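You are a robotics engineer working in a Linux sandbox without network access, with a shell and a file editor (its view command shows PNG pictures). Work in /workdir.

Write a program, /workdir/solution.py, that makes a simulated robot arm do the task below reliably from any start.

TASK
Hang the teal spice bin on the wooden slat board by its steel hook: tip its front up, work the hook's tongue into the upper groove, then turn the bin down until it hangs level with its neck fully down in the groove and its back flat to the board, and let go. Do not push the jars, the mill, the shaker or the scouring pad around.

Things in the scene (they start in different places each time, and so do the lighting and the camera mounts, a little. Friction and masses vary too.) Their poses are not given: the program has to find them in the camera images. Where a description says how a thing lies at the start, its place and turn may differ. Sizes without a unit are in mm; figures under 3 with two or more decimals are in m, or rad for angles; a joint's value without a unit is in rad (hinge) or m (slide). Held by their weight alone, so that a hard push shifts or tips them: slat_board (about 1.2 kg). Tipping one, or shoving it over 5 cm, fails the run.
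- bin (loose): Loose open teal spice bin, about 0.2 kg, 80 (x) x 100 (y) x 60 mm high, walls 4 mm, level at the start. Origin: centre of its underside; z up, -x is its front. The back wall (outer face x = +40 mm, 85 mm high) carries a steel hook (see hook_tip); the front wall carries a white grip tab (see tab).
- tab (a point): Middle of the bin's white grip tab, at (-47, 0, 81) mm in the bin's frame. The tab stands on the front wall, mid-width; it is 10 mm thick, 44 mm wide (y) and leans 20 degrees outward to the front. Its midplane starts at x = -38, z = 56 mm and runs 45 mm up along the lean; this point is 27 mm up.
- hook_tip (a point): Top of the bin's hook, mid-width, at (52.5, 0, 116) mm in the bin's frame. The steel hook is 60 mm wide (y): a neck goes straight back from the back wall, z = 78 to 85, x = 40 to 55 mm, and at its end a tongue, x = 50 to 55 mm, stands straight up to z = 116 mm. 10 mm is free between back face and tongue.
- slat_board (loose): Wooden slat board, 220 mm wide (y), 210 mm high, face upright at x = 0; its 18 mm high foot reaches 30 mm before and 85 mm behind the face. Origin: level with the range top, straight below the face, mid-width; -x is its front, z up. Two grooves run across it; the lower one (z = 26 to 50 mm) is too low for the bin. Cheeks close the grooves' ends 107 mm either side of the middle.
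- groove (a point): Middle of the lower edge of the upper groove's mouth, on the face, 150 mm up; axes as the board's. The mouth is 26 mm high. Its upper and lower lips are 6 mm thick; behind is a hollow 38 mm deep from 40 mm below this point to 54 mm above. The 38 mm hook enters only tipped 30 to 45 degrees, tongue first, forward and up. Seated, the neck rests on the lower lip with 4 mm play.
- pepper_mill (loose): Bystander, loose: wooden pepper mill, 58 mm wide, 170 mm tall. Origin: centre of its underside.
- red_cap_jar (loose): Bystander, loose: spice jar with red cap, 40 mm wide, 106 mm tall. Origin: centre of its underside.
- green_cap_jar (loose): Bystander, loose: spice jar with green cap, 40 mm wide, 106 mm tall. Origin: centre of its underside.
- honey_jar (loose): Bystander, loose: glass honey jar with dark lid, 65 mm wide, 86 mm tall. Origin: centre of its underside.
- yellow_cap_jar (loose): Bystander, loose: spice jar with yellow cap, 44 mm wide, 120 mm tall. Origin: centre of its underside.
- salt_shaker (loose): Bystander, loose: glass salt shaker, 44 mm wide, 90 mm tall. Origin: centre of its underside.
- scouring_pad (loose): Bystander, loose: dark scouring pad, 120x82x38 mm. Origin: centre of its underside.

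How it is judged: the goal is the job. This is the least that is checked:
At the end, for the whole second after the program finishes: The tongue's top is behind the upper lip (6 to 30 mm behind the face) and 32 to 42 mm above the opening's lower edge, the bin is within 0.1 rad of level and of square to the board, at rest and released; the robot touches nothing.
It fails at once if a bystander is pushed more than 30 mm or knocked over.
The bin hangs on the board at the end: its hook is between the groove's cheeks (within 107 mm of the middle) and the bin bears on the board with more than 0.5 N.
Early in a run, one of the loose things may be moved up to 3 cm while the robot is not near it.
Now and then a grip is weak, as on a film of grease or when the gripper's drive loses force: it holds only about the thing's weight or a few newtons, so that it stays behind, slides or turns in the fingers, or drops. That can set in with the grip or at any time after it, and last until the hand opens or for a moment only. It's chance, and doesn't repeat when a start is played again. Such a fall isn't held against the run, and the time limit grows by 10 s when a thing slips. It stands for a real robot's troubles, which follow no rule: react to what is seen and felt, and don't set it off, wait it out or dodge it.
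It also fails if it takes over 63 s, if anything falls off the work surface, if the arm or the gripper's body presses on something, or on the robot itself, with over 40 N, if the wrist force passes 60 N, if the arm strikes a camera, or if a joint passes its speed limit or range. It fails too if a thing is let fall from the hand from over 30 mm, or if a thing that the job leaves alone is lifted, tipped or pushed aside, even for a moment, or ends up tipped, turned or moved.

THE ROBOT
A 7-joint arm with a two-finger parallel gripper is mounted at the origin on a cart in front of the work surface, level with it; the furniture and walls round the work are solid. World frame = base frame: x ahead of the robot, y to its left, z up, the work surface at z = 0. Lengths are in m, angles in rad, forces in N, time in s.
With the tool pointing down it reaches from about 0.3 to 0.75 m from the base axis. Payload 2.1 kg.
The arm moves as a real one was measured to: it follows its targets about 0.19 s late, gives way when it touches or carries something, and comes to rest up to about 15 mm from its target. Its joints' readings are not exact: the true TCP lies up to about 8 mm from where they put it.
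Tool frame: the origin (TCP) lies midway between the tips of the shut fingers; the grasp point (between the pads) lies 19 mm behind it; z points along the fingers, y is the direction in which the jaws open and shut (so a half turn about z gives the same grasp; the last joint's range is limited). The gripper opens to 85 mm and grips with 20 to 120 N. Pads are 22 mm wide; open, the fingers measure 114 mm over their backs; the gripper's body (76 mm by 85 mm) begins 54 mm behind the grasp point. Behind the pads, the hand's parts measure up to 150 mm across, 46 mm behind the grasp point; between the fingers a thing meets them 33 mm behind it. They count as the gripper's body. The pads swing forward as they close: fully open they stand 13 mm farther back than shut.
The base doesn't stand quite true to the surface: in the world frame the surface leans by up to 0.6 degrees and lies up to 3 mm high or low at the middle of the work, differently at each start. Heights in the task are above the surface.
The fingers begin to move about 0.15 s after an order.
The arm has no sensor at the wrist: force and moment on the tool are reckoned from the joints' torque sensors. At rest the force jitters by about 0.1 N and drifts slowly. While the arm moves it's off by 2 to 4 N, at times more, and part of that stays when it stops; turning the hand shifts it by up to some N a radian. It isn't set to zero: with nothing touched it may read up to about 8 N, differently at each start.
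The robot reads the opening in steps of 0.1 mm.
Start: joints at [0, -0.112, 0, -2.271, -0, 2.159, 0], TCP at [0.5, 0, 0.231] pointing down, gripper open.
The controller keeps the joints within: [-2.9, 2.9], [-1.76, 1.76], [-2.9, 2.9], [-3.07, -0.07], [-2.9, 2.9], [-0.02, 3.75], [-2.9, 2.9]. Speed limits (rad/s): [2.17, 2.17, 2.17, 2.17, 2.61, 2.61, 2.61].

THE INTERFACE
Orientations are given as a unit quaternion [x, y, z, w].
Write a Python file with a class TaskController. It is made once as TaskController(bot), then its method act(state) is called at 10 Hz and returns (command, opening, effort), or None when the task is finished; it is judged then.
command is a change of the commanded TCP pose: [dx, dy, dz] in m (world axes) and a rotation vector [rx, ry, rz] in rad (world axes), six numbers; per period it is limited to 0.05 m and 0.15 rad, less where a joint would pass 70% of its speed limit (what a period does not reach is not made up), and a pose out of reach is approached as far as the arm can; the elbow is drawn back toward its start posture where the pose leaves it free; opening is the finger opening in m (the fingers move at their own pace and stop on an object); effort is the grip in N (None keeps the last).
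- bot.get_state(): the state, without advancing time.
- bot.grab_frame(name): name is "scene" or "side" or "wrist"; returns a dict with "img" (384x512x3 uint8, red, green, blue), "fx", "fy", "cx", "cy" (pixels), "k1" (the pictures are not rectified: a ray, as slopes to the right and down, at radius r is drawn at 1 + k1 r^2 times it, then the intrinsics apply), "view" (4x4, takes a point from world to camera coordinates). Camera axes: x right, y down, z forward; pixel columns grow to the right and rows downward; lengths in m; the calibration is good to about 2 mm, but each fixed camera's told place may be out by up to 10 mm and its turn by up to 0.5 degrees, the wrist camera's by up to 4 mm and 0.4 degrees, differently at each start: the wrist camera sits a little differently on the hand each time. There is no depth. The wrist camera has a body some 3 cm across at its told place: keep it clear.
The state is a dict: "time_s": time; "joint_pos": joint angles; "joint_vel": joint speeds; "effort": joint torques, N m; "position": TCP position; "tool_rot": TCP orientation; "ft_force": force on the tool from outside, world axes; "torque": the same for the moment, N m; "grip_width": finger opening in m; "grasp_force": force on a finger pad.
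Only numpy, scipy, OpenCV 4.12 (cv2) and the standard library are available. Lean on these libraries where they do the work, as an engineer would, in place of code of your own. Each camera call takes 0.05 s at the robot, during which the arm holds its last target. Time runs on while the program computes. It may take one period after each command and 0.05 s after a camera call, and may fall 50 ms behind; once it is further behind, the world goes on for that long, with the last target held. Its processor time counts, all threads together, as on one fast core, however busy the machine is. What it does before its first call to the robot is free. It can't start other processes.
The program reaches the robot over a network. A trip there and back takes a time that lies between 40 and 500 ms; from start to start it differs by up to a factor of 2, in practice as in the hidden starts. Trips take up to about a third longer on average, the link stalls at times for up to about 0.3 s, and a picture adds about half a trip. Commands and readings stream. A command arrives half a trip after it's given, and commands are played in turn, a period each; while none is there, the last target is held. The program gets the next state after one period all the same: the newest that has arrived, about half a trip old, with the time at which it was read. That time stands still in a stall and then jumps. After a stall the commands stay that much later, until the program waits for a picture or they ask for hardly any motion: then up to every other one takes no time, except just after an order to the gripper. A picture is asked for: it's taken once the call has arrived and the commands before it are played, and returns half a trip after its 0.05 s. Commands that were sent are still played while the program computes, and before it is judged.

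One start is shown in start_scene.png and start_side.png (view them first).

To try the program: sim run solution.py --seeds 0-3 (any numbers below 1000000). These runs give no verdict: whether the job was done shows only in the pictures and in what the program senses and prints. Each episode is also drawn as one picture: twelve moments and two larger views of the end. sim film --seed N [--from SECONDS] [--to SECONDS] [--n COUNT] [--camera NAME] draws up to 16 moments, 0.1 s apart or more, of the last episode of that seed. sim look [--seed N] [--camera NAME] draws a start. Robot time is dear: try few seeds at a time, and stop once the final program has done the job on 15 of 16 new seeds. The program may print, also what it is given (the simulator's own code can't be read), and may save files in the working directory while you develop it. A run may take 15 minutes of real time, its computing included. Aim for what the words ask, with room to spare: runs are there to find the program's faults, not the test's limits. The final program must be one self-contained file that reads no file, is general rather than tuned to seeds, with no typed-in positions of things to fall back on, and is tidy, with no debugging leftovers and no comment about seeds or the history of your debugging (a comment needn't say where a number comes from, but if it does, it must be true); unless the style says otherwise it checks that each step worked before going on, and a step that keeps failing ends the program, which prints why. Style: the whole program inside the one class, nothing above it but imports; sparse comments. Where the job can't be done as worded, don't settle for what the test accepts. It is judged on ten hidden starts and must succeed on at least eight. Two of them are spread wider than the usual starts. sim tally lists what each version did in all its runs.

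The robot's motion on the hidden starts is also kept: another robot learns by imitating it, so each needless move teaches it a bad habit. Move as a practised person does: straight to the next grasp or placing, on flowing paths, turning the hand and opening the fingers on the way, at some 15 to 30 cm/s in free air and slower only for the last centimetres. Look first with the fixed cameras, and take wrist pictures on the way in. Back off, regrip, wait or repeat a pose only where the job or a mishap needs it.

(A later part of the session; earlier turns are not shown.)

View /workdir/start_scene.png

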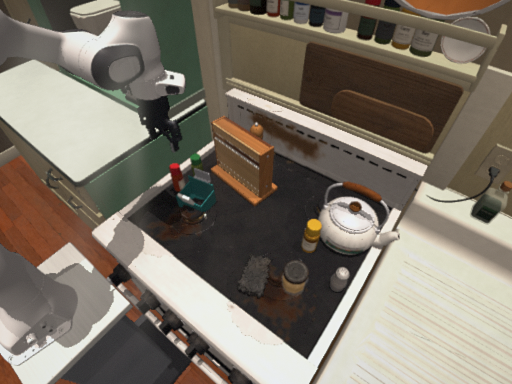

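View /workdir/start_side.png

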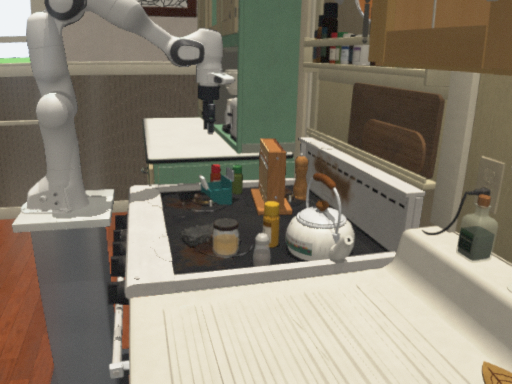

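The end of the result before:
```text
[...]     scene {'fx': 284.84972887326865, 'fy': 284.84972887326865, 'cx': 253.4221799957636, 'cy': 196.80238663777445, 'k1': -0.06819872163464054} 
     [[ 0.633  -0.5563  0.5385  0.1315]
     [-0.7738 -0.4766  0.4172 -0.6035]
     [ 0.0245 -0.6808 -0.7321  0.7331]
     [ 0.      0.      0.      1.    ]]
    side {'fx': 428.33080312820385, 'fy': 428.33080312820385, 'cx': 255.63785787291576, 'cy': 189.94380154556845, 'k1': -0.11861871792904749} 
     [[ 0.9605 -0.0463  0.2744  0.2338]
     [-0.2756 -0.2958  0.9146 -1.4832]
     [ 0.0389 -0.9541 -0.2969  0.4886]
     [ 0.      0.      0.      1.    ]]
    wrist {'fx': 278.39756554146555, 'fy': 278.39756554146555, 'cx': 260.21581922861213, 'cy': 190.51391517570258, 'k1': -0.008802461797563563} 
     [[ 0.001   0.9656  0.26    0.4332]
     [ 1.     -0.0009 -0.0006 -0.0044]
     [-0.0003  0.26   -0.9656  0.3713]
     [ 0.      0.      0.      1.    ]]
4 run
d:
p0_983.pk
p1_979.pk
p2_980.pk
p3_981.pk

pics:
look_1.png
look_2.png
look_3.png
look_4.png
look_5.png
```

```bash
cd /workdir; mv d/p1_* d/s0.pk; mv d/p2_* d/s1.pk; mv d/p3_* d/s2.pk; mv d/p0_* d/s3.pk; python3 -c "
import cv2,numpy as np,pickle
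A=[];B=[];C=[]
for s in range(4):
    st,F=pickle.load(open(f'd/s{s}.pk','rb'))
    A.append(cv2.resize(F['scene']['img'][105:255,150:320,::-1],None,fx=5,fy=5,interpolation=cv2.INTER_CUBIC))
    B.append(cv2.resize(F['side']['img'][110:260,170:340,::-1],None,fx=4,fy=4,interpolation=cv2.INTER_CUBIC))
    C.append(cv2.resize(F['wrist']['img'][...,::-1],None,fx=1.5,fy=1.5))
for n,I in zip('abc',(A,B,C)): cv2.imwrite(n+'.png',np.vstack([np.hstack(I[:2]),np.hstack(I[2:4])]))"
```

View /workdir/a.png

View /workdir/b.png

View /workdir/c.png

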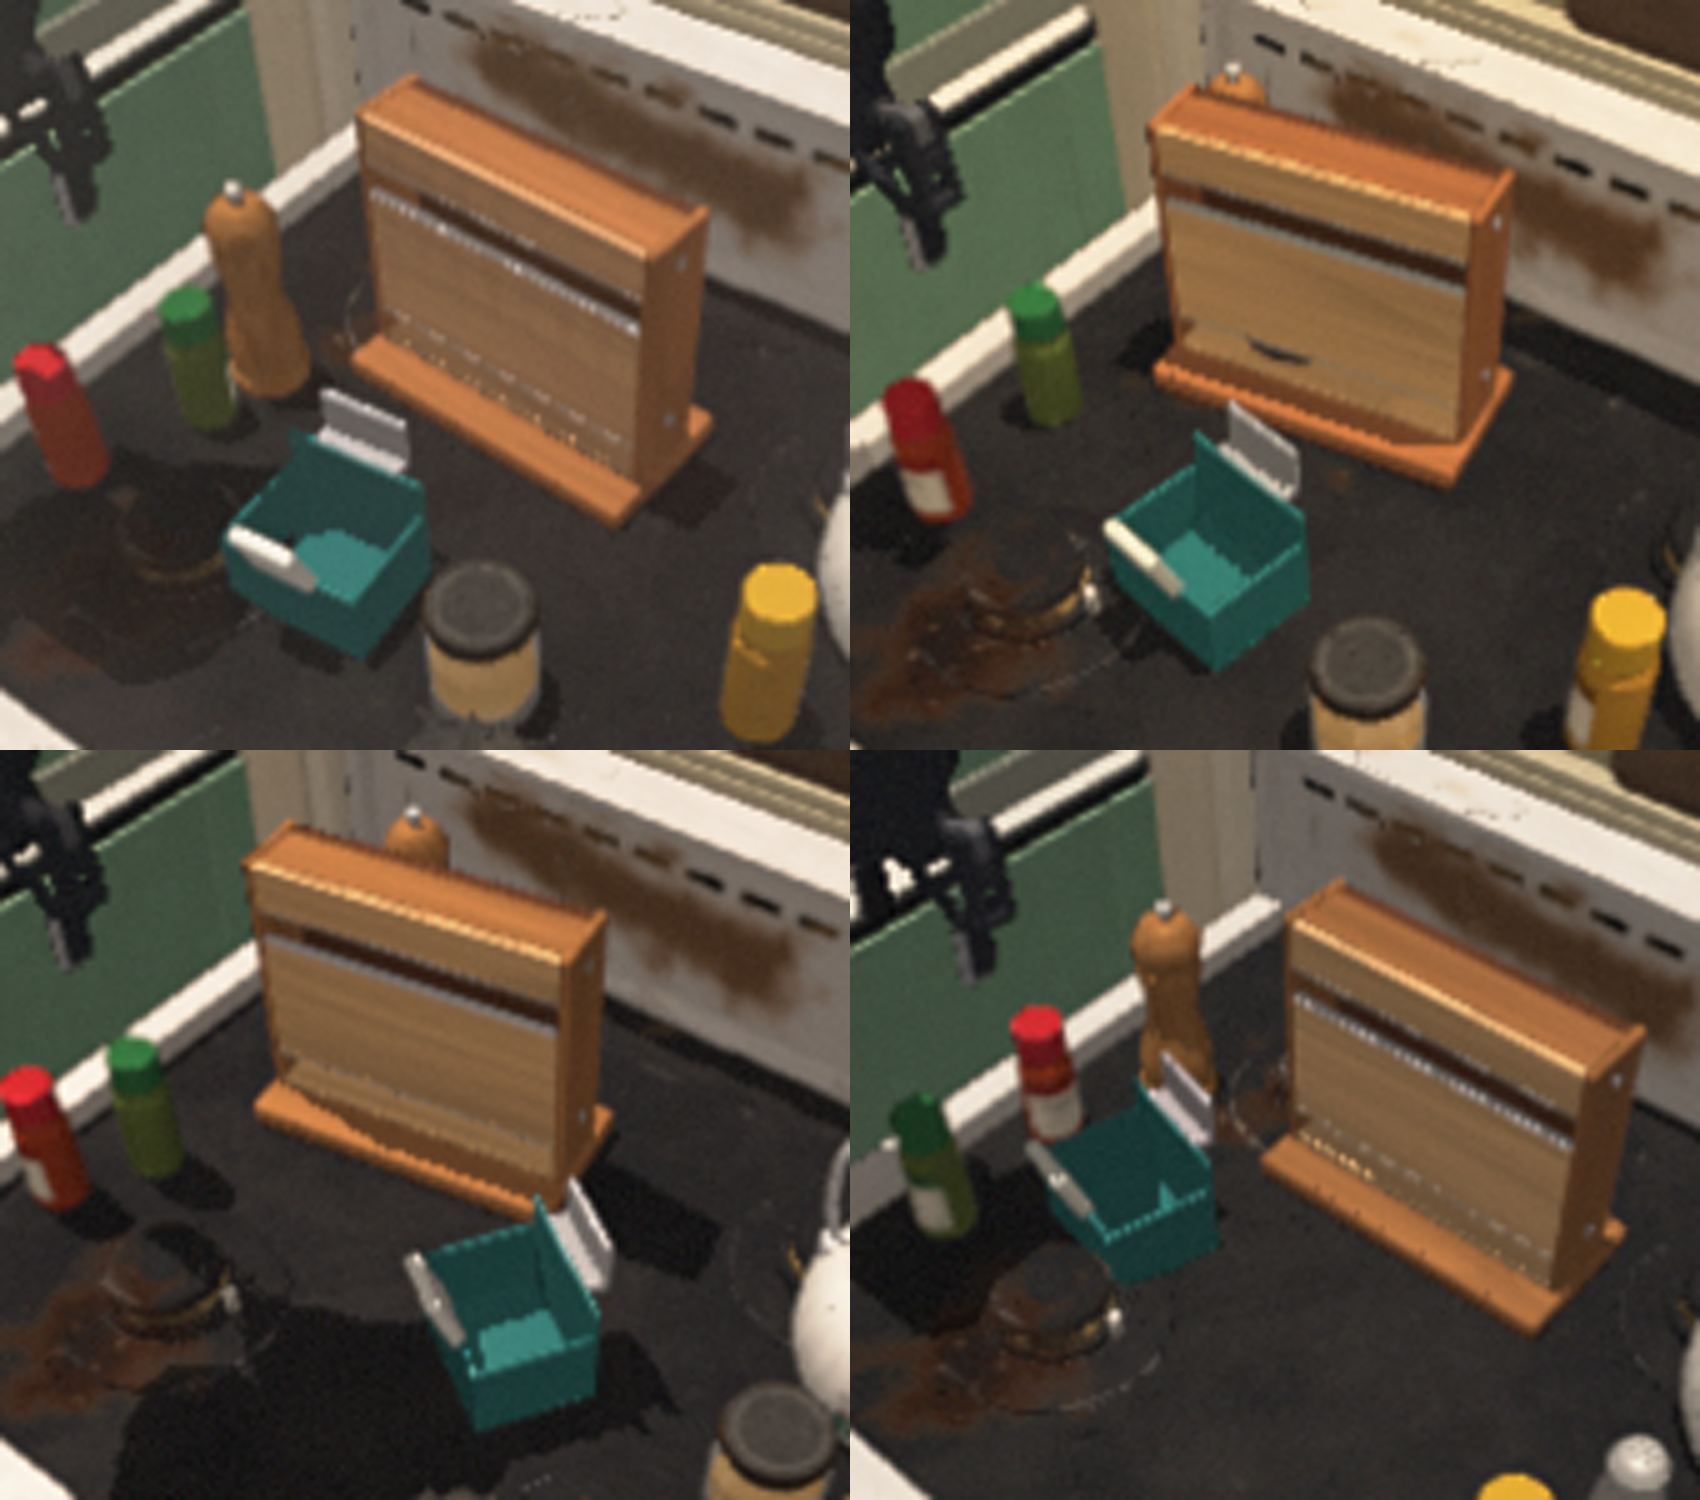

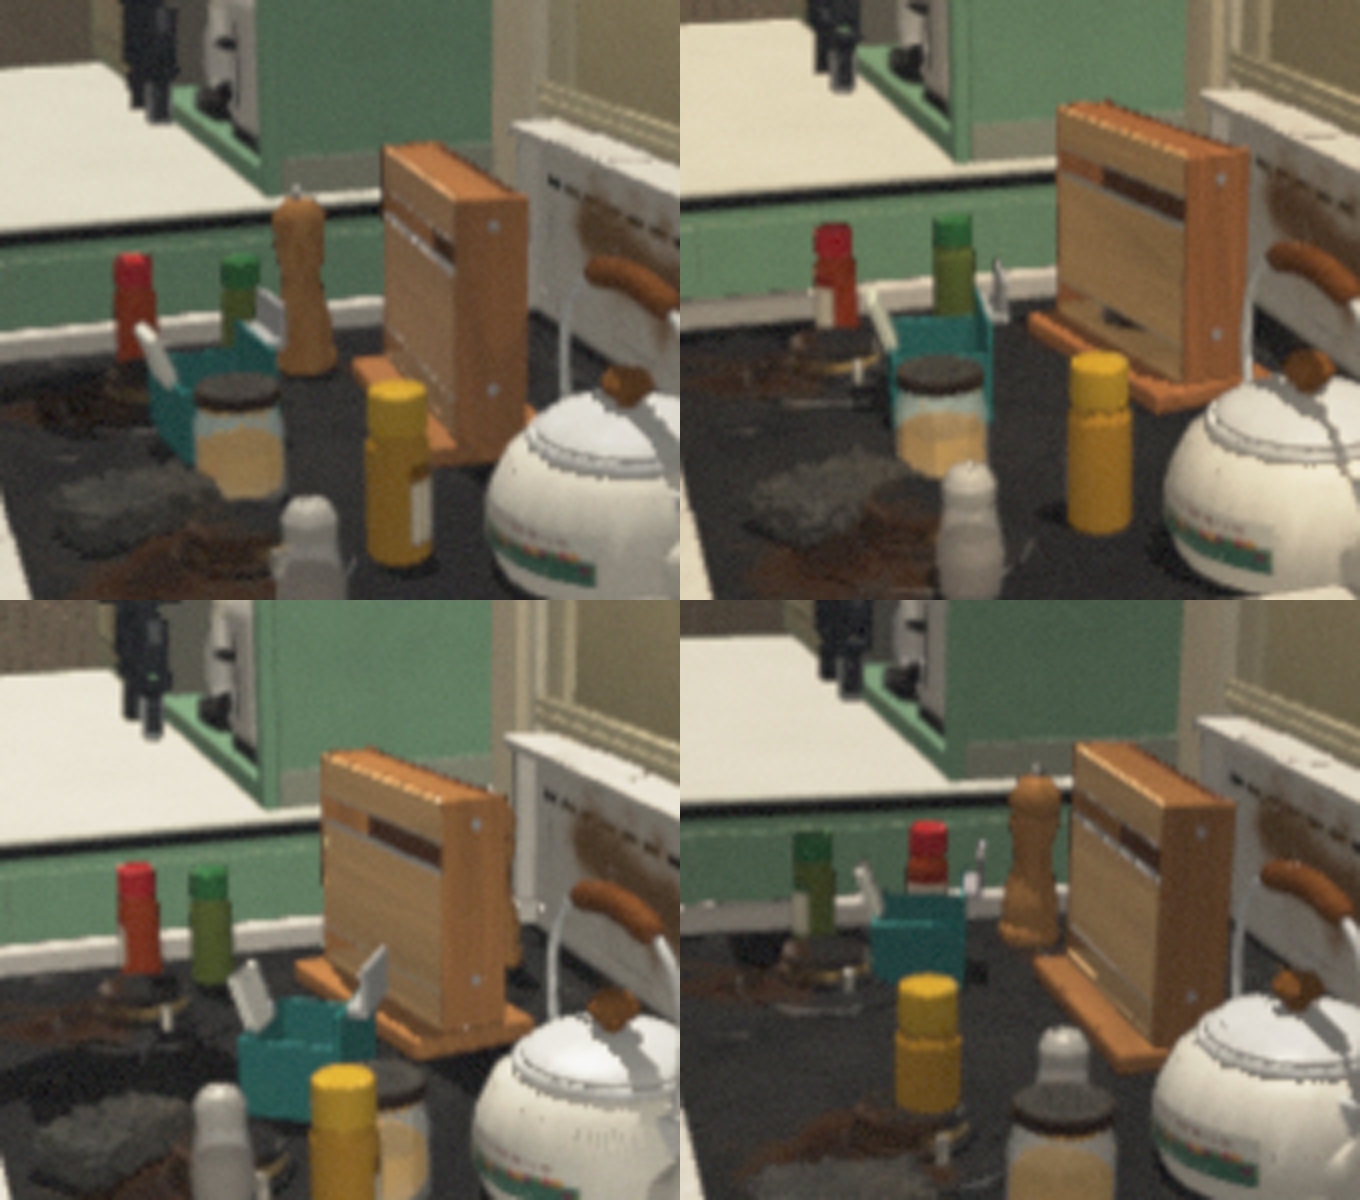

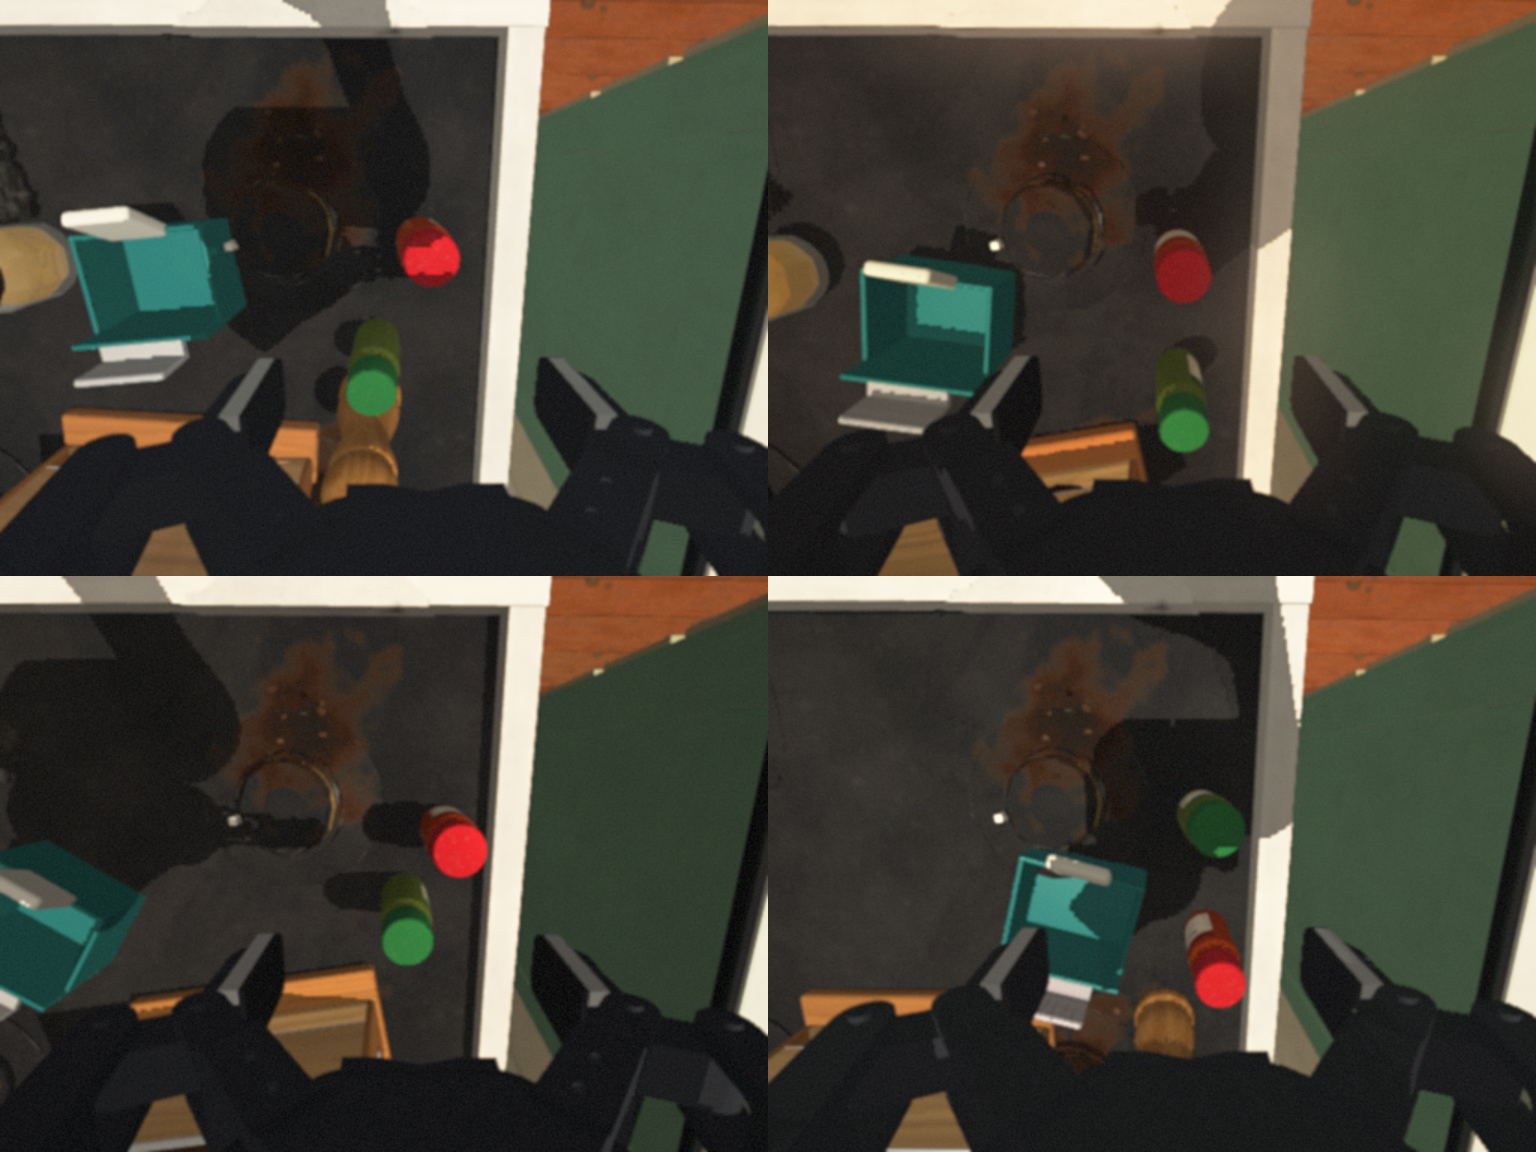

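```bash
cd /workdir; cat > base.py <<'E'
import cv2
import numpy as np
from scipy.optimize import minimize
from scipy.spatial.transform import Rotation as Rot


class TaskController:
    LEAN = np.radians(20)

    @staticmethod
    def pose(p=(0, 0, 0), r=(0, 0, 0)):
        T = np.eye(4)
        T[:3, :3] = cv2.Rodrigues(np.array(r, float))[0]
        T[:3, 3] = p
        return T

    @staticmethod
    def apply(T, X):
        return X @ T[:3, :3].T + T[:3, 3]

    @staticmethod
    def project(fr, X):
        s = np.clip(X[..., :2] / np.maximum(X[..., 2:], 0.01), -1.3, 1.3)
        s = s * (1 + fr["k1"] * (s * s).sum(-1, keepdims=True))
        return s * (fr["fx"], fr["fy"]) + (fr["cx"], fr["cy"])

    def corners(self, *b):
        return np.array([(x, y, z) for x in b[:2] for y in b[2:4] for z in b[4:]]) / 1000

    def masks(self, fr):
        hsv = cv2.cvtColor(cv2.blur(fr["img"], (3, 3)), cv2.COLOR_RGB2HSV)
        return {"bin": cv2.inRange(hsv, (78, 90, 25), (100, 255, 255)),
                "board": cv2.inRange(hsv, (6, 85, 65), (21, 215, 255))}

    def outline(self, name, fr, T, shape, org):
        hulls = {"bin": [(-40, 40, -50, 50, 0, 60), (36, 40, -50, 50, 0, 85)],
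                 "board": [(0, 55, -113, 113, 0, 210), (-30, 85, -113, 113, 0, 18)]}[name]
        m = np.zeros(shape, np.uint8)
        for h in hulls:
            uv = self.project(fr, self.apply(fr["view"] @ T, self.corners(*h))) - org
            cv2.fillConvexPoly(m, cv2.convexHull((uv * 16).astype(np.int32)), 255, cv2.LINE_AA, 4)
        return m

    def find(self, name, fr):
        mask = self.masks(fr)[name]
        n, lab, stats, cen = cv2.connectedComponentsWithStats(cv2.morphologyEx(cv2.morphologyEx(mask, cv2.MORPH_CLOSE, np.ones((5, 5))),cv2.MORPH_OPEN,np.ones((9,9))))
        C = np.linalg.inv(fr["view"]); best=None
        for i in range(1, n):
            if stats[i, 4] < (200 if name=='bin' else 1500): continue
            d = C[:3, :3] @ ((cen[i, 0] - fr["cx"]) / fr["fx"], (cen[i, 1] - fr["cy"]) / fr["fy"], 1)
            p = C[:3, 3] + d * ((0.035 if name=='bin' else .11) - C[2, 3]) / d[2]
            if not (0.3 < np.hypot(*p[:2]) < 0.9 and p[0]>.25): continue
            org = np.maximum(cen[i].astype(int) - 70, 0)
            w = mask[org[1]:org[1] + 140, org[0]:org[0] + 140] / np.float32(127.5) - 1
            f = lambda v: -(self.outline(name, fr, self.pose((v[0], v[1], 0), (0, 0, v[2])), w.shape, org) * w).sum() / 255
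            for yaw in (-.5,0,.5):
                v = np.array([p[0], p[1], yaw])
                r = minimize(f, v, method="Nelder-Mead", options=dict(initial_simplex=np.vstack([v, v + np.diag([.02, .02, .2])]), maxfev=80))
                area=self.outline(name, fr, self.pose((*r.x[:2], 0), (0, 0, r.x[2])), w.shape, org).sum()/255
                sc=-r.fun/max(area,stats[i,4])
                if best is None or sc>best[0]: best=(sc,r.x)
        print(name,best)
        v=best[1]
        return self.pose((v[0], v[1], 0), (0, 0, v[2]))
E
cat > t1.py <<'E'
from base import *
import pickle,time
c=TaskController();O=[]
for s in range(4):
    st,F=pickle.load(open(f'd/s{s}.pk','rb'));fr=F['scene'];im=fr['img'][...,::-1].copy()
    M=c.masks(fr)
    for n in('bin','board'):
        t=time.time();T=c.find(n,fr);print(time.time()-t)
        m=c.outline(n,fr,T,im.shape[:2],0)
        cv2.drawContours(im,cv2.findContours((m>128).astype('u1'),0,1)[0],-1,(0,255,0))
    O.append(np.hstack([im,np.dstack([M['bin'],M['bin'],M['board']])]))
cv2.imwrite('t.png',np.vstack(O))
E
python3 t1.py
```

View /workdir/t.png

```text
bin (np.float64(0.5217748442233048), array([ 0.51720747, -0.18466946, -0.64945743]))
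0.018867015838623047
board (np.float64(0.7186724901712805), array([ 0.68237397, -0.19366026, -0.04310921]))
0.019011497497558594
bin (np.float64(0.6223246111901864), array([ 0.5425357 , -0.17941089, -0.21311036]))
0.01773858070373535
board (np.float64(0.7169458414203732), array([ 0.71570533, -0.13697811,  0.22411649]))
0.017887115478515625
bin (np.float64(0.6792772855135727), array([ 0.55909408, -0.29121083, -0.77617707]))
0.01773691177368164
board (np.float64(0.6807877717922338), array([ 0.66866952, -0.12274383,  0.19269318]))
0.018368959426879883
bin (np.float64(0.5771330090596439), array([ 0.56213609, -0.07164442, -0.62255039]))
0.01813197135925293
board (np.float64(0.7510566321865181), array([ 0.68229753, -0.21861069,  0.02089734]))
0.01828455924987793
```

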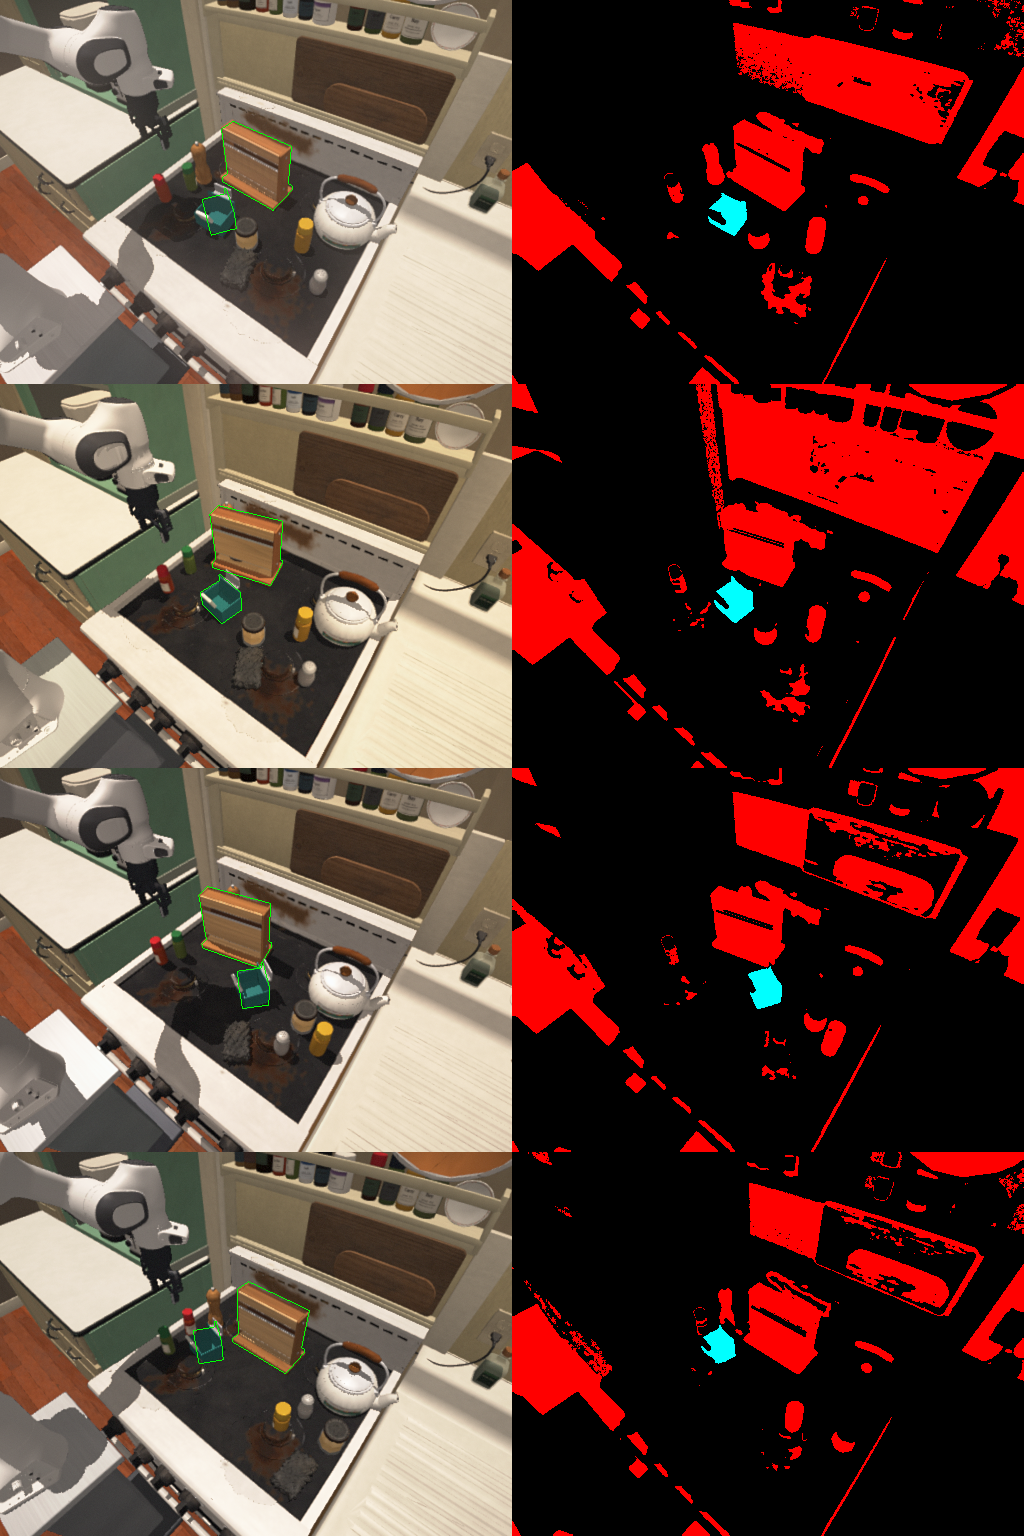

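```bash
cd /workdir; cp base.py probe2.py; cat >> probe2.py <<'E'

    def __init__(s,bot):
        s.bot=bot; s.g=None; s.log=[]; s.F=[]
    def act(s,st):
        s.st=st
        if s.g is None: s.g=s.run()
        r=next(s.g,None)
        s.log.append((st,s.cmd.copy()))
        if r is None:
            import pickle; pickle.dump((s.log,s.F,s.B,s.N),open('/workdir/d/probe2_%d.pk'%(s.B[0,3]*1000),'wb'))
        return r
    def grab(s,n):
        f=s.bot.grab_frame(n); f['name']=n; f['st']=s.bot.get_state(); f['k']=len(s.log); s.F.append(f); return f
    def go(s,T,n,op,hold=10,mid=False):
        A=s.cmd.copy(); r=Rot.from_matrix(T[:3,:3]@A[:3,:3].T).as_rotvec(); d=T[:3,3]-A[:3,3]
        u=np.linspace(0,1,n+1); u=u*u*(3-2*u)
        for i,du in enumerate(np.diff(u)):
            s.cmd[:3,3]+=d*du; s.cmd[:3,:3]=Rot.from_rotvec(r*du).as_matrix()@s.cmd[:3,:3]
            yield np.r_[d*du,r*du],op,60
            if mid and i==int(n*.7): s.grab('wrist')
        for i in range(hold): yield np.zeros(6),op,60
        if hold: s.grab('wrist')
    def run(s):
        s.cmd=s.pose(s.st['position'],Rot.from_quat(s.st['tool_rot']).as_rotvec())
        f=s.grab('scene'); s.grab('side'); s.grab('wrist'); s.B=B=s.find('board',f); s.N=s.find('bin',f)
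        def H(x,y,z,lean): return B@s.pose((x,y,z),(0,np.radians(lean),0))@s.pose(r=(0,0,-np.pi/2))@s.pose(r=(np.pi,0,0))
        yield from s.go(H(-.2,0,.2,-20),16,.045,mid=True)
        yield from s.go(H(-.15,0,.24,-20),8,.01)
        yield from s.go(H(-.13,0,.21,0),8,.01)
        yield from s.go(H(-.11,0,.18,22),8,.01)
        yield from s.go(H(-.08,0,.205,22),15,.01)
        yield from s.go(H(-.08,0,.14,-20),25,.01)
        yield from s.go(H(-.08,.1,.26,-20),12,.01,mid=True)
        yield from s.go(H(0.0,.1,.26,0),10,.01)
E
sim run probe2.py --seeds 1; ls d pics
```

```text
seed 1: ran (21.87 s)
  peaks (forces smoothed over 0.04 s; joint_speed as a share of its limit): {'wrist_N': 1.52, 'joint_speed': 0.5}
  printed:
    board (np.float64(0.7169458414203732), array([ 0.71570533, -0.13697811,  0.22411649]))
    bin (np.float64(0.6223246111901864), array([ 0.5425357 , -0.17941089, -0.21311036]))
seed 1 drawn, picture: /workdir/pics/film_5_1.png
1 run
d:
probe2_715.pk
s0.pk
s1.pk
s2.pk
s3.pk

pics:
film_5_1.png
look_1.png
look_2.png
look_3.png
look_4.png
look_5.png
```

```bash
cd /workdir; cat > t2.py <<'E'
from base import *
import pickle
np.set_printoptions(precision=1,suppress=True,linewidth=200)
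log,F,B,N=pickle.load(open('d/probe2_715.pk','rb'))
for i,(st,c) in enumerate(log):
    if i%2==0:print(i,round(st['time_s'],2),c[:3,3]*1e3,(st['position']-c[:3,3])*1e3,np.degrees((Rot.from_quat(st['tool_rot'])*Rot.from_matrix(c[:3,:3]).inv()).as_rotvec()),st['ft_force'],st['grip_width'].__round__(4))
I=[f['img'][...,::-1] for f in F[3:]]
c=TaskController()
np.set_printoptions(precision=5)
for f in F[2:]:
    H=c.pose(f['st']['position'],Rot.from_quat(f['st']['tool_rot']).as_rotvec());M=np.linalg.inv(f['view']@H);print(f['k'],f['st']['time_s'],M[:3,3],Rot.from_matrix(M[:3,:3]).as_rotvec())
print(F[2].keys())
cv2.imwrite('t.png',np.vstack([np.hstack(I[i:i+3]) for i in (0,3,7)]))
E
python3 t2.py
```

View /workdir/t.png

View /workdir/pics/film_5_1.png

```text
0 0.0 [499.7  -2.  228.7] [-0.2  2.   0.3] [-0.2  0.2  0.9] [-0.3 -2.2 -0.5] 0.0853
2 0.68 [501.4 -16.7 226.4] [-2.  16.7  2.7] [-1.5  1.3  7. ] [-0.2 -2.1 -0.5] 0.0853
4 0.88 [504.4 -42.1 222.3] [-5.1 39.9  6.6] [-3.8  3.2 16.5] [-0.5  0.1 -0.4] 0.0651
6 1.08 [508.1 -73.8 217.2] [-6.4 55.8  9.2] [-5.6  4.9 23.7] [-0.3 -0.4  0.5] 0.045
8 1.28 [ 512.1 -107.6  211.8] [-6.2 61.4  9.2] [-6.3  5.6 27.3] [-0.9 -0.4  0.3] 0.045
10 1.47 [ 515.8 -139.3  206.7] [-6.5 62.7  8.9] [-6.6  5.8 28.6] [-2.  -1.5 -0.9] 0.045
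12 1.68 [ 518.7 -164.7  202.7] [-6.7 53.4  7.9] [-5.7  5.1 24.7] [-2.7 -1.5 -1.2] 0.045
14 2.07 [ 520.5 -179.4  200.3] [-7.3 25.7  3. ] [-3.   3.2 12.9] [-4.4 -1.  -0.9] 0.045
16 2.27 [ 520.7 -181.4  200. ] [-3.  18.6  2.9] [-1.7  2.   7.4] [-4.6  0.1 -1.5] 0.045
18 2.47 [ 520.7 -181.4  200. ] [-3.1  4.9 -0.3] [-0.7  1.3  2.5] [-5.6 -0.3 -2. ] 0.045
20 2.66 [ 520.7 -181.4  200. ] [-3.3  1.9 -1.3] [-0.4  1.3  1.3] [-5.8  0.5 -2. ] 0.045
22 2.87 [ 520.7 -181.4  200. ] [-3.2  1.9 -1.2] [-0.3  1.3  1.1] [-5.9  0.8 -2.1] 0.045
24 3.07 [ 520.7 -181.4  200. ] [-3.3  1.4 -1.2] [-0.3  1.2  1.1] [-6.   0.8 -1.8] 0.045
26 3.27 [ 522.8 -180.9  201.7] [-5.5  0.7 -2.9] [-0.3  1.2  1. ] [-5.9  0.8 -2. ] 0.045
28 3.65 [ 536.1 -177.9  212.7] [-18.8  -2.3 -13.8] [-0.3  1.2  1. ] [-6.   0.8 -2. ] 0.045
30 3.85 [ 554.  -173.8  227.3] [-35.2  -4.8 -27.5] [-0.2  1.2  0.9] [-6.9  0.1 -3.5] 0.0229
32 4.05 [ 567.4 -170.8  238.3] [-34.6  -4.1 -26.4] [-0.4 -0.   0.5] [-7.2 -0.9 -3. ] 0.01
34 4.25 [ 569.5 -170.3  240. ] [-18.    0.5 -12.5] [-0.2 -0.7  0.3] [-6.4 -1.6 -2.8] 0.01
36 4.45 [ 569.5 -170.3  240. ] [-4.8  3.  -2.5] [-0.2 -0.8  0.2] [-6.9 -1.9 -3.1] 0.01
38 4.65 [ 569.5 -170.3  240. ] [-1.4  3.  -1.9] [-0.2 -0.8  0.2] [-7.1 -2.1 -2.6] 0.01
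40 4.85 [ 569.5 -170.3  240. ] [-1.5  2.6 -2.9] [-0.1 -0.7  0.2] [-6.6 -1.5 -2. ] 0.01
42 5.05 [ 569.5 -170.3  240. ] [-1.6  2.5 -2.9] [-0.1 -0.7  0.2] [-6.7 -1.5 -1.9] 0.01
44 5.25 [ 570.3 -170.1  238.7] [-2.4  2.3 -1.6] [ 0.  -1.5  0.2] [-6.7 -1.5 -1.9] 0.01
46 5.64 [ 575.6 -168.9  230.5] [-7.8  1.1  6.6] [ 1.3 -6.8  0.2] [-6.7 -1.6 -1.8] 0.01
48 5.84 [ 582.8 -167.3  219.5] [-16.7   0.5  15.8] [  2.5 -12.1   0.4] [-6.4 -2.5 -0.8] 0.01
50 6.04 [ 588.1 -166.1  211.3] [-20.9   2.3  18.3] [  2.6 -12.    0.5] [-6.3 -2.1  0.2] 0.01
52 6.24 [ 589.  -165.9  210. ] [-15.4   3.3  10.1] [ 1.5 -6.3  0.5] [-6.6 -1.   0.6] 0.01
54 6.44 [ 589.  -165.9  210. ] [-6.1  3.6 -0.2] [ 0.6 -1.9  0.4] [-5.6 -0.4  0.2] 0.01
56 6.63 [ 589.  -165.9  210. ] [-0.9  2.5 -5. ] [ 0.4 -0.8  0.3] [-3.9 -0.7 -0.1] 0.01
58 6.84 [ 589.  -165.9  210. ] [-0.3  2.1 -4.1] [ 0.4 -0.7  0.3] [-4.3 -0.1 -0.3] 0.01
60 7.04 [ 589.  -165.9  210. ] [-0.2  2.  -3.7] [ 0.4 -0.7  0.3] [-3.9 -0.3 -0.4] 0.01
62 7.24 [ 589.8 -165.7  208.7] [-1.   1.8 -2.4] [ 0.6 -1.7  0.3] [-3.9 -0.4 -0.4] 0.01
64 7.62 [ 595.1 -164.5  200.5] [-6.5  0.5  5.8] [ 1.9 -7.5  0.3] [-3.8 -0.5 -0.4] 0.01
66 7.82 [ 602.3 -162.8  189.5] [-17.4  -1.2  16.8] [  3.4 -13.4   0.3] [-3.1 -1.4  0.9] 0.01
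68 8.03 [ 607.6 -161.6  181.3] [-23.4   0.1  21. ] [  3.6 -13.3   0.3] [-3.6 -2.7  1.7] 0.01
70 8.22 [ 608.5 -161.4  180. ] [-17.    4.3  12.2] [ 2.3 -6.9  0.4] [-3.8 -0.4  1.2] 0.01
72 8.43 [ 608.5 -161.4  180. ] [-6.9  6.9 -1.2] [ 1.3 -2.   0.5] [-4.3 -1.   0.6] 0.01
74 8.62 [ 608.5 -161.4  180. ] [-0.9  5.8 -7.8] [ 1.  -0.8  0.4] [-4.5 -0.4  0.9] 0.01
76 8.82 [ 608.5 -161.4  180. ] [ 0.3  3.5 -4.9] [ 0.9 -0.8  0.2] [-4.6 -0.4  0.5] 0.01
78 9.03 [ 608.5 -161.4  180. ] [ 0.8  3.  -3.7] [ 0.8 -0.9  0.1] [-4.6 -0.3  0.1] 0.01
80 9.22 [ 608.8 -161.3  180.3] [ 0.4  2.9 -3.9] [ 0.7 -0.8  0.2] [-4.4 -0.3  0.3] 0.01
82 9.62 [ 611.5 -160.7  182.6] [-2.3  2.  -6.1] [ 0.6 -0.8  0.2] [-4.4 -0.2  0.5] 0.01
84 9.82 [ 616.  -159.7  186.5] [-6.9  0.9 -9.2] [ 0.5 -0.8  0.1] [-4.9 -0.4  0.3] 0.01
86 10.02 [ 621.6 -158.4  191.3] [-10.6   0.2 -10.6] [ 0.4 -0.7  0.2] [-5.2 -1.2 -0.7] 0.01
88 10.22 [ 627.4 -157.1  196.2] [-12.4  -0.3 -10.9] [ 0.3 -0.7  0.2] [-3.7 -1.9 -0.6] 0.01
90 10.42 [ 632.6 -155.9  200.6] [-12.5  -0.6 -10.6] [ 0.2 -0.7  0.2] [-3.9 -1.7 -0.1] 0.01
92 10.62 [ 636.3 -155.1  203.8] [-10.7  -0.6  -8.8] [ 0.1 -0.6  0.3] [-3.1 -0.9 -0.5] 0.01
94 10.82 [ 637.7 -154.8  205. ] [-6.9 -0.3 -5.8] [-0.  -0.6  0.2] [-3.  -1.2 -0.1] 0.01
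96 11.02 [ 637.7 -154.8  205. ] [-2.9  0.1 -3.1] [-0.1 -0.5  0.2] [-2.7 -0.7 -0.3] 0.01
98 11.22 [ 637.7 -154.8  205. ] [-0.7  0.  -2.4] [-0.2 -0.6  0.2] [-3.1 -0.9 -0.3] 0.01
100 11.42 [ 637.7 -154.8  205. ] [-0.2 -0.3 -2.7] [-0.3 -0.5  0.2] [-3.  -1.  -0.2] 0.01
102 11.62 [ 637.7 -154.8  205. ] [-0.1 -0.5 -2.6] [-0.3 -0.5  0.2] [-3.  -1.  -0.3] 0.01
104 11.82 [ 637.7 -154.8  205. ] [-0.1 -0.6 -2.5] [-0.4 -0.5  0.2] [-3.  -1.2 -0.4] 0.01
106 12.18 [ 637.7 -154.8  203.8] [-0.2 -0.8 -1.2] [-0.6  0.2  0.2] [-2.8 -1.4 -0.4] 0.01
108 12.39 [ 637.7 -154.8  200.5] [-0.2 -0.8  2. ] [-1.1  2.3  0.2] [-2.7 -1.4 -0.4] 0.01
110 12.59 [ 637.7 -154.8  195.6] [ 0.4 -1.1  6.6] [-1.8  5.3  0.2] [-3.2 -0.7  0.8] 0.01
112 12.79 [ 637.7 -154.8  189.3] [ 6.5 -1.6  6.1] [-2.6  7.3  0.3] [-4.6 -0.9  1.4] 0.01
114 12.99 [ 637.7 -154.8  182.1] [10.5 -1.8  6.7] [-3.2  8.7  0.3] [-3.2 -1.5  1.4] 0.01
116 13.19 [ 637.7 -154.8  174.4] [11.8 -3.2  9. ] [-3.5  9.5 -0.2] [-4.6 -1.4  1.8] 0.01
118 13.39 [ 637.7 -154.8  166.7] [11.5 -4.8  9.8] [-3.6 10.  -0.5] [-3.3 -0.9  2.2] 0.01
120 13.59 [ 637.7 -154.8  159.2] [10.4 -5.7  8.9] [-3.5 10.1 -0.6] [-3.3 -1.4  0.9] 0.01
122 13.79 [ 637.7 -154.8  152.4] [ 9.1 -5.1  7.1] [-3.1  9.6 -0.6] [-3.3 -0.5 -0.8] 0.01
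124 13.99 [ 637.7 -154.8  146.8] [ 7.6 -4.   4.8] [-2.6  8.6 -0.6] [-4.  -1.2 -0.2] 0.01
126 14.19 [ 637.7 -154.8  142.6] [ 6.1 -2.9  1.9] [-2.   7.2 -0.5] [-3.8 -0.9  0.2] 0.01
128 14.38 [ 637.7 -154.8  140.3] [ 4.7 -2.  -1.4] [-1.4  5.3 -0.5] [-5.8 -1.5 -0.7] 0.01
130 14.59 [ 637.7 -154.8  140. ] [ 3.2 -1.3 -5.4] [-0.7  3.  -0.4] [-4.8 -0.6 -1. ] 0.01
132 14.79 [ 637.7 -154.8  140. ] [ 1.9 -1.1 -7.5] [-0.4  1.8 -0.3] [-4.7 -1.1 -0.8] 0.01
134 14.99 [ 637.7 -154.8  140. ] [ 1.5 -0.8 -7.2] [-0.3  1.6 -0.3] [-4.6 -0.9 -1. ] 0.01
136 15.19 [ 637.7 -154.8  140. ] [ 1.7 -0.3 -6.6] [-0.3  1.6 -0.3] [-5.  -1.5 -1.2] 0.01
138 15.39 [ 637.7 -154.8  140. ] [ 1.7 -0.3 -6.6] [-0.3  1.5 -0.3] [-5.  -1.5 -1.4] 0.01
140 15.53 [ 637.3 -152.8  142.4] [ 2.1 -2.2 -9. ] [-0.3  1.5 -0.3] [-4.9 -1.6 -1.5] 0.01
142 15.97 [ 634.2 -139.5  158.8] [  5.2 -15.4 -25.3] [-0.2  1.5 -0.3] [-5.3 -1.7 -1.7] 0.01
144 16.18 [ 629.3 -118.1  185.1] [ 10.6 -34.5 -48.6] [-0.2  1.3 -0.1] [-5.8 -2.7 -2.8] 0.01
146 16.38 [623.8 -93.9 214.9] [ 17.8 -48.2 -62.3] [-0.3  0.2  0.2] [-5.5 -4.2 -3.2] 0.01
148 16.57 [619.  -72.5 241.3] [ 21.3 -46.1 -60.7] [ 0.  -0.3  0.2] [-5.3 -2.2 -2.4] 0.01
150 16.96 [615.9 -59.2 257.6] [ 13.8 -14.3 -20.9] [ 0.2 -0.6  0.4] [-5.6 -1.  -1.5] 0.01
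152 17.16 [615.5 -57.3 260. ] [  9.8 -12.4 -17.1] [ 0.2 -0.4  0.3] [-5.2 -2.2 -2.1] 0.01
154 17.36 [615.5 -57.3 260. ] [ 7.9 -4.2 -9.1] [ 0.2 -0.3  0.3] [-4.6 -2.  -3. ] 0.01
156 17.56 [615.5 -57.3 260. ] [ 7.4  0.5 -3.6] [ 0.2 -0.4  0.3] [-5.1 -2.  -2.4] 0.01
158 17.76 [615.5 -57.3 260. ] [ 6.9  0.6 -4.1] [ 0.3 -0.4  0.3] [-5.  -1.5 -2.4] 0.01
160 17.96 [615.5 -57.3 260. ] [ 6.7  0.9 -4.5] [ 0.3 -0.3  0.4] [-4.9 -1.4 -1.9] 0.01
162 18.15 [617.7 -56.8 260. ] [ 4.5  0.5 -4.5] [ 0.4 -0.9  0.4] [-4.9 -1.5 -1.8] 0.01
164 18.54 [632.3 -53.4 260. ] [-10.2  -2.8  -4.5] [ 1.2 -4.5  0.4] [-4.9 -1.6 -1.6] 0.01
166 18.74 [654.5 -48.4 260. ] [-35.6  -6.7  -5.4] [ 2.1 -8.8  0.4] [-4.4 -2.8 -2.3] 0.01
168 18.94 [676.6 -43.3 260. ] [-52.9  -6.1  -0.4] [  2.5 -10.6   0.5] [-6.3 -3.8 -1.7] 0.01
170 19.13 [691.3 -40.  260. ] [-49.7  -3.    3.2] [ 2.4 -9.3  0.6] [-6.5 -2.5 -0.5] 0.01
172 19.34 [693.5 -39.5 260. ] [-28.3   1.6   1.9] [ 1.6 -4.4  0.6] [-4.2 -1.1 -0.8] 0.01
174 19.54 [693.5 -39.5 260. ] [-9.9  4.1 -2.4] [ 1.  -1.2  0.5] [-5.  -2.2 -0.8] 0.01
176 19.74 [693.5 -39.5 260. ] [-2.   3.8 -5.6] [ 0.9 -0.5  0.5] [-6.3 -2.  -0.6] 0.01
178 19.94 [693.5 -39.5 260. ] [-1.1  2.6 -4.1] [ 0.8 -0.5  0.4] [-5.8 -2.1 -0.9] 0.01
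180 20.14 [693.5 -39.5 260. ] [-0.8  2.4 -3.3] [ 0.7 -0.5  0.4] [-5.9 -2.  -1.5] 0.01
182 20.34 [693.5 -39.5 260. ] [-0.9  2.3 -3.4] [ 0.6 -0.5  0.4] [-5.9 -1.9 -1.6] 0.01
0 0.4833 [-0.06694  0.00442 -0.14196] [-0.21039  0.20971 -1.55962]
12 1.8667 [-0.07535  0.00107 -0.14394] [-0.20652  0.19141 -1.66315]
26 3.45 [-0.0669   0.00445 -0.14197] [-0.21037  0.20971 -1.55971]
44 5.4417 [-0.06695  0.00441 -0.14197] [-0.21033  0.20973 -1.55959]
62 7.425 [-0.06693  0.00443 -0.14195] [-0.2103   0.20965 -1.55956]
80 9.4167 [-0.06695  0.00443 -0.14197] [-0.20966  0.20943 -1.55981]
105 12.0917 [-0.06696  0.00443 -0.14199] [-0.21014  0.20968 -1.5597 ]
140 15.775 [-0.06695  0.00443 -0.14194] [-0.2106   0.2097  -1.55968]
149 16.8583 [-0.05575  0.00881 -0.12895] [-0.21124  0.20993 -1.55929]
162 18.3417 [-0.06693  0.00442 -0.14198] [-0.21031  0.20973 -1.55954]
182 20.525 [-0.06696  0.00443 -0.14202] [-0.20968  0.20941 -1.55969]
dict_keys(['img', 'fx', 'fy', 'cx', 'cy', 'k1', 'view', 'name', 'st', 'k'])
```

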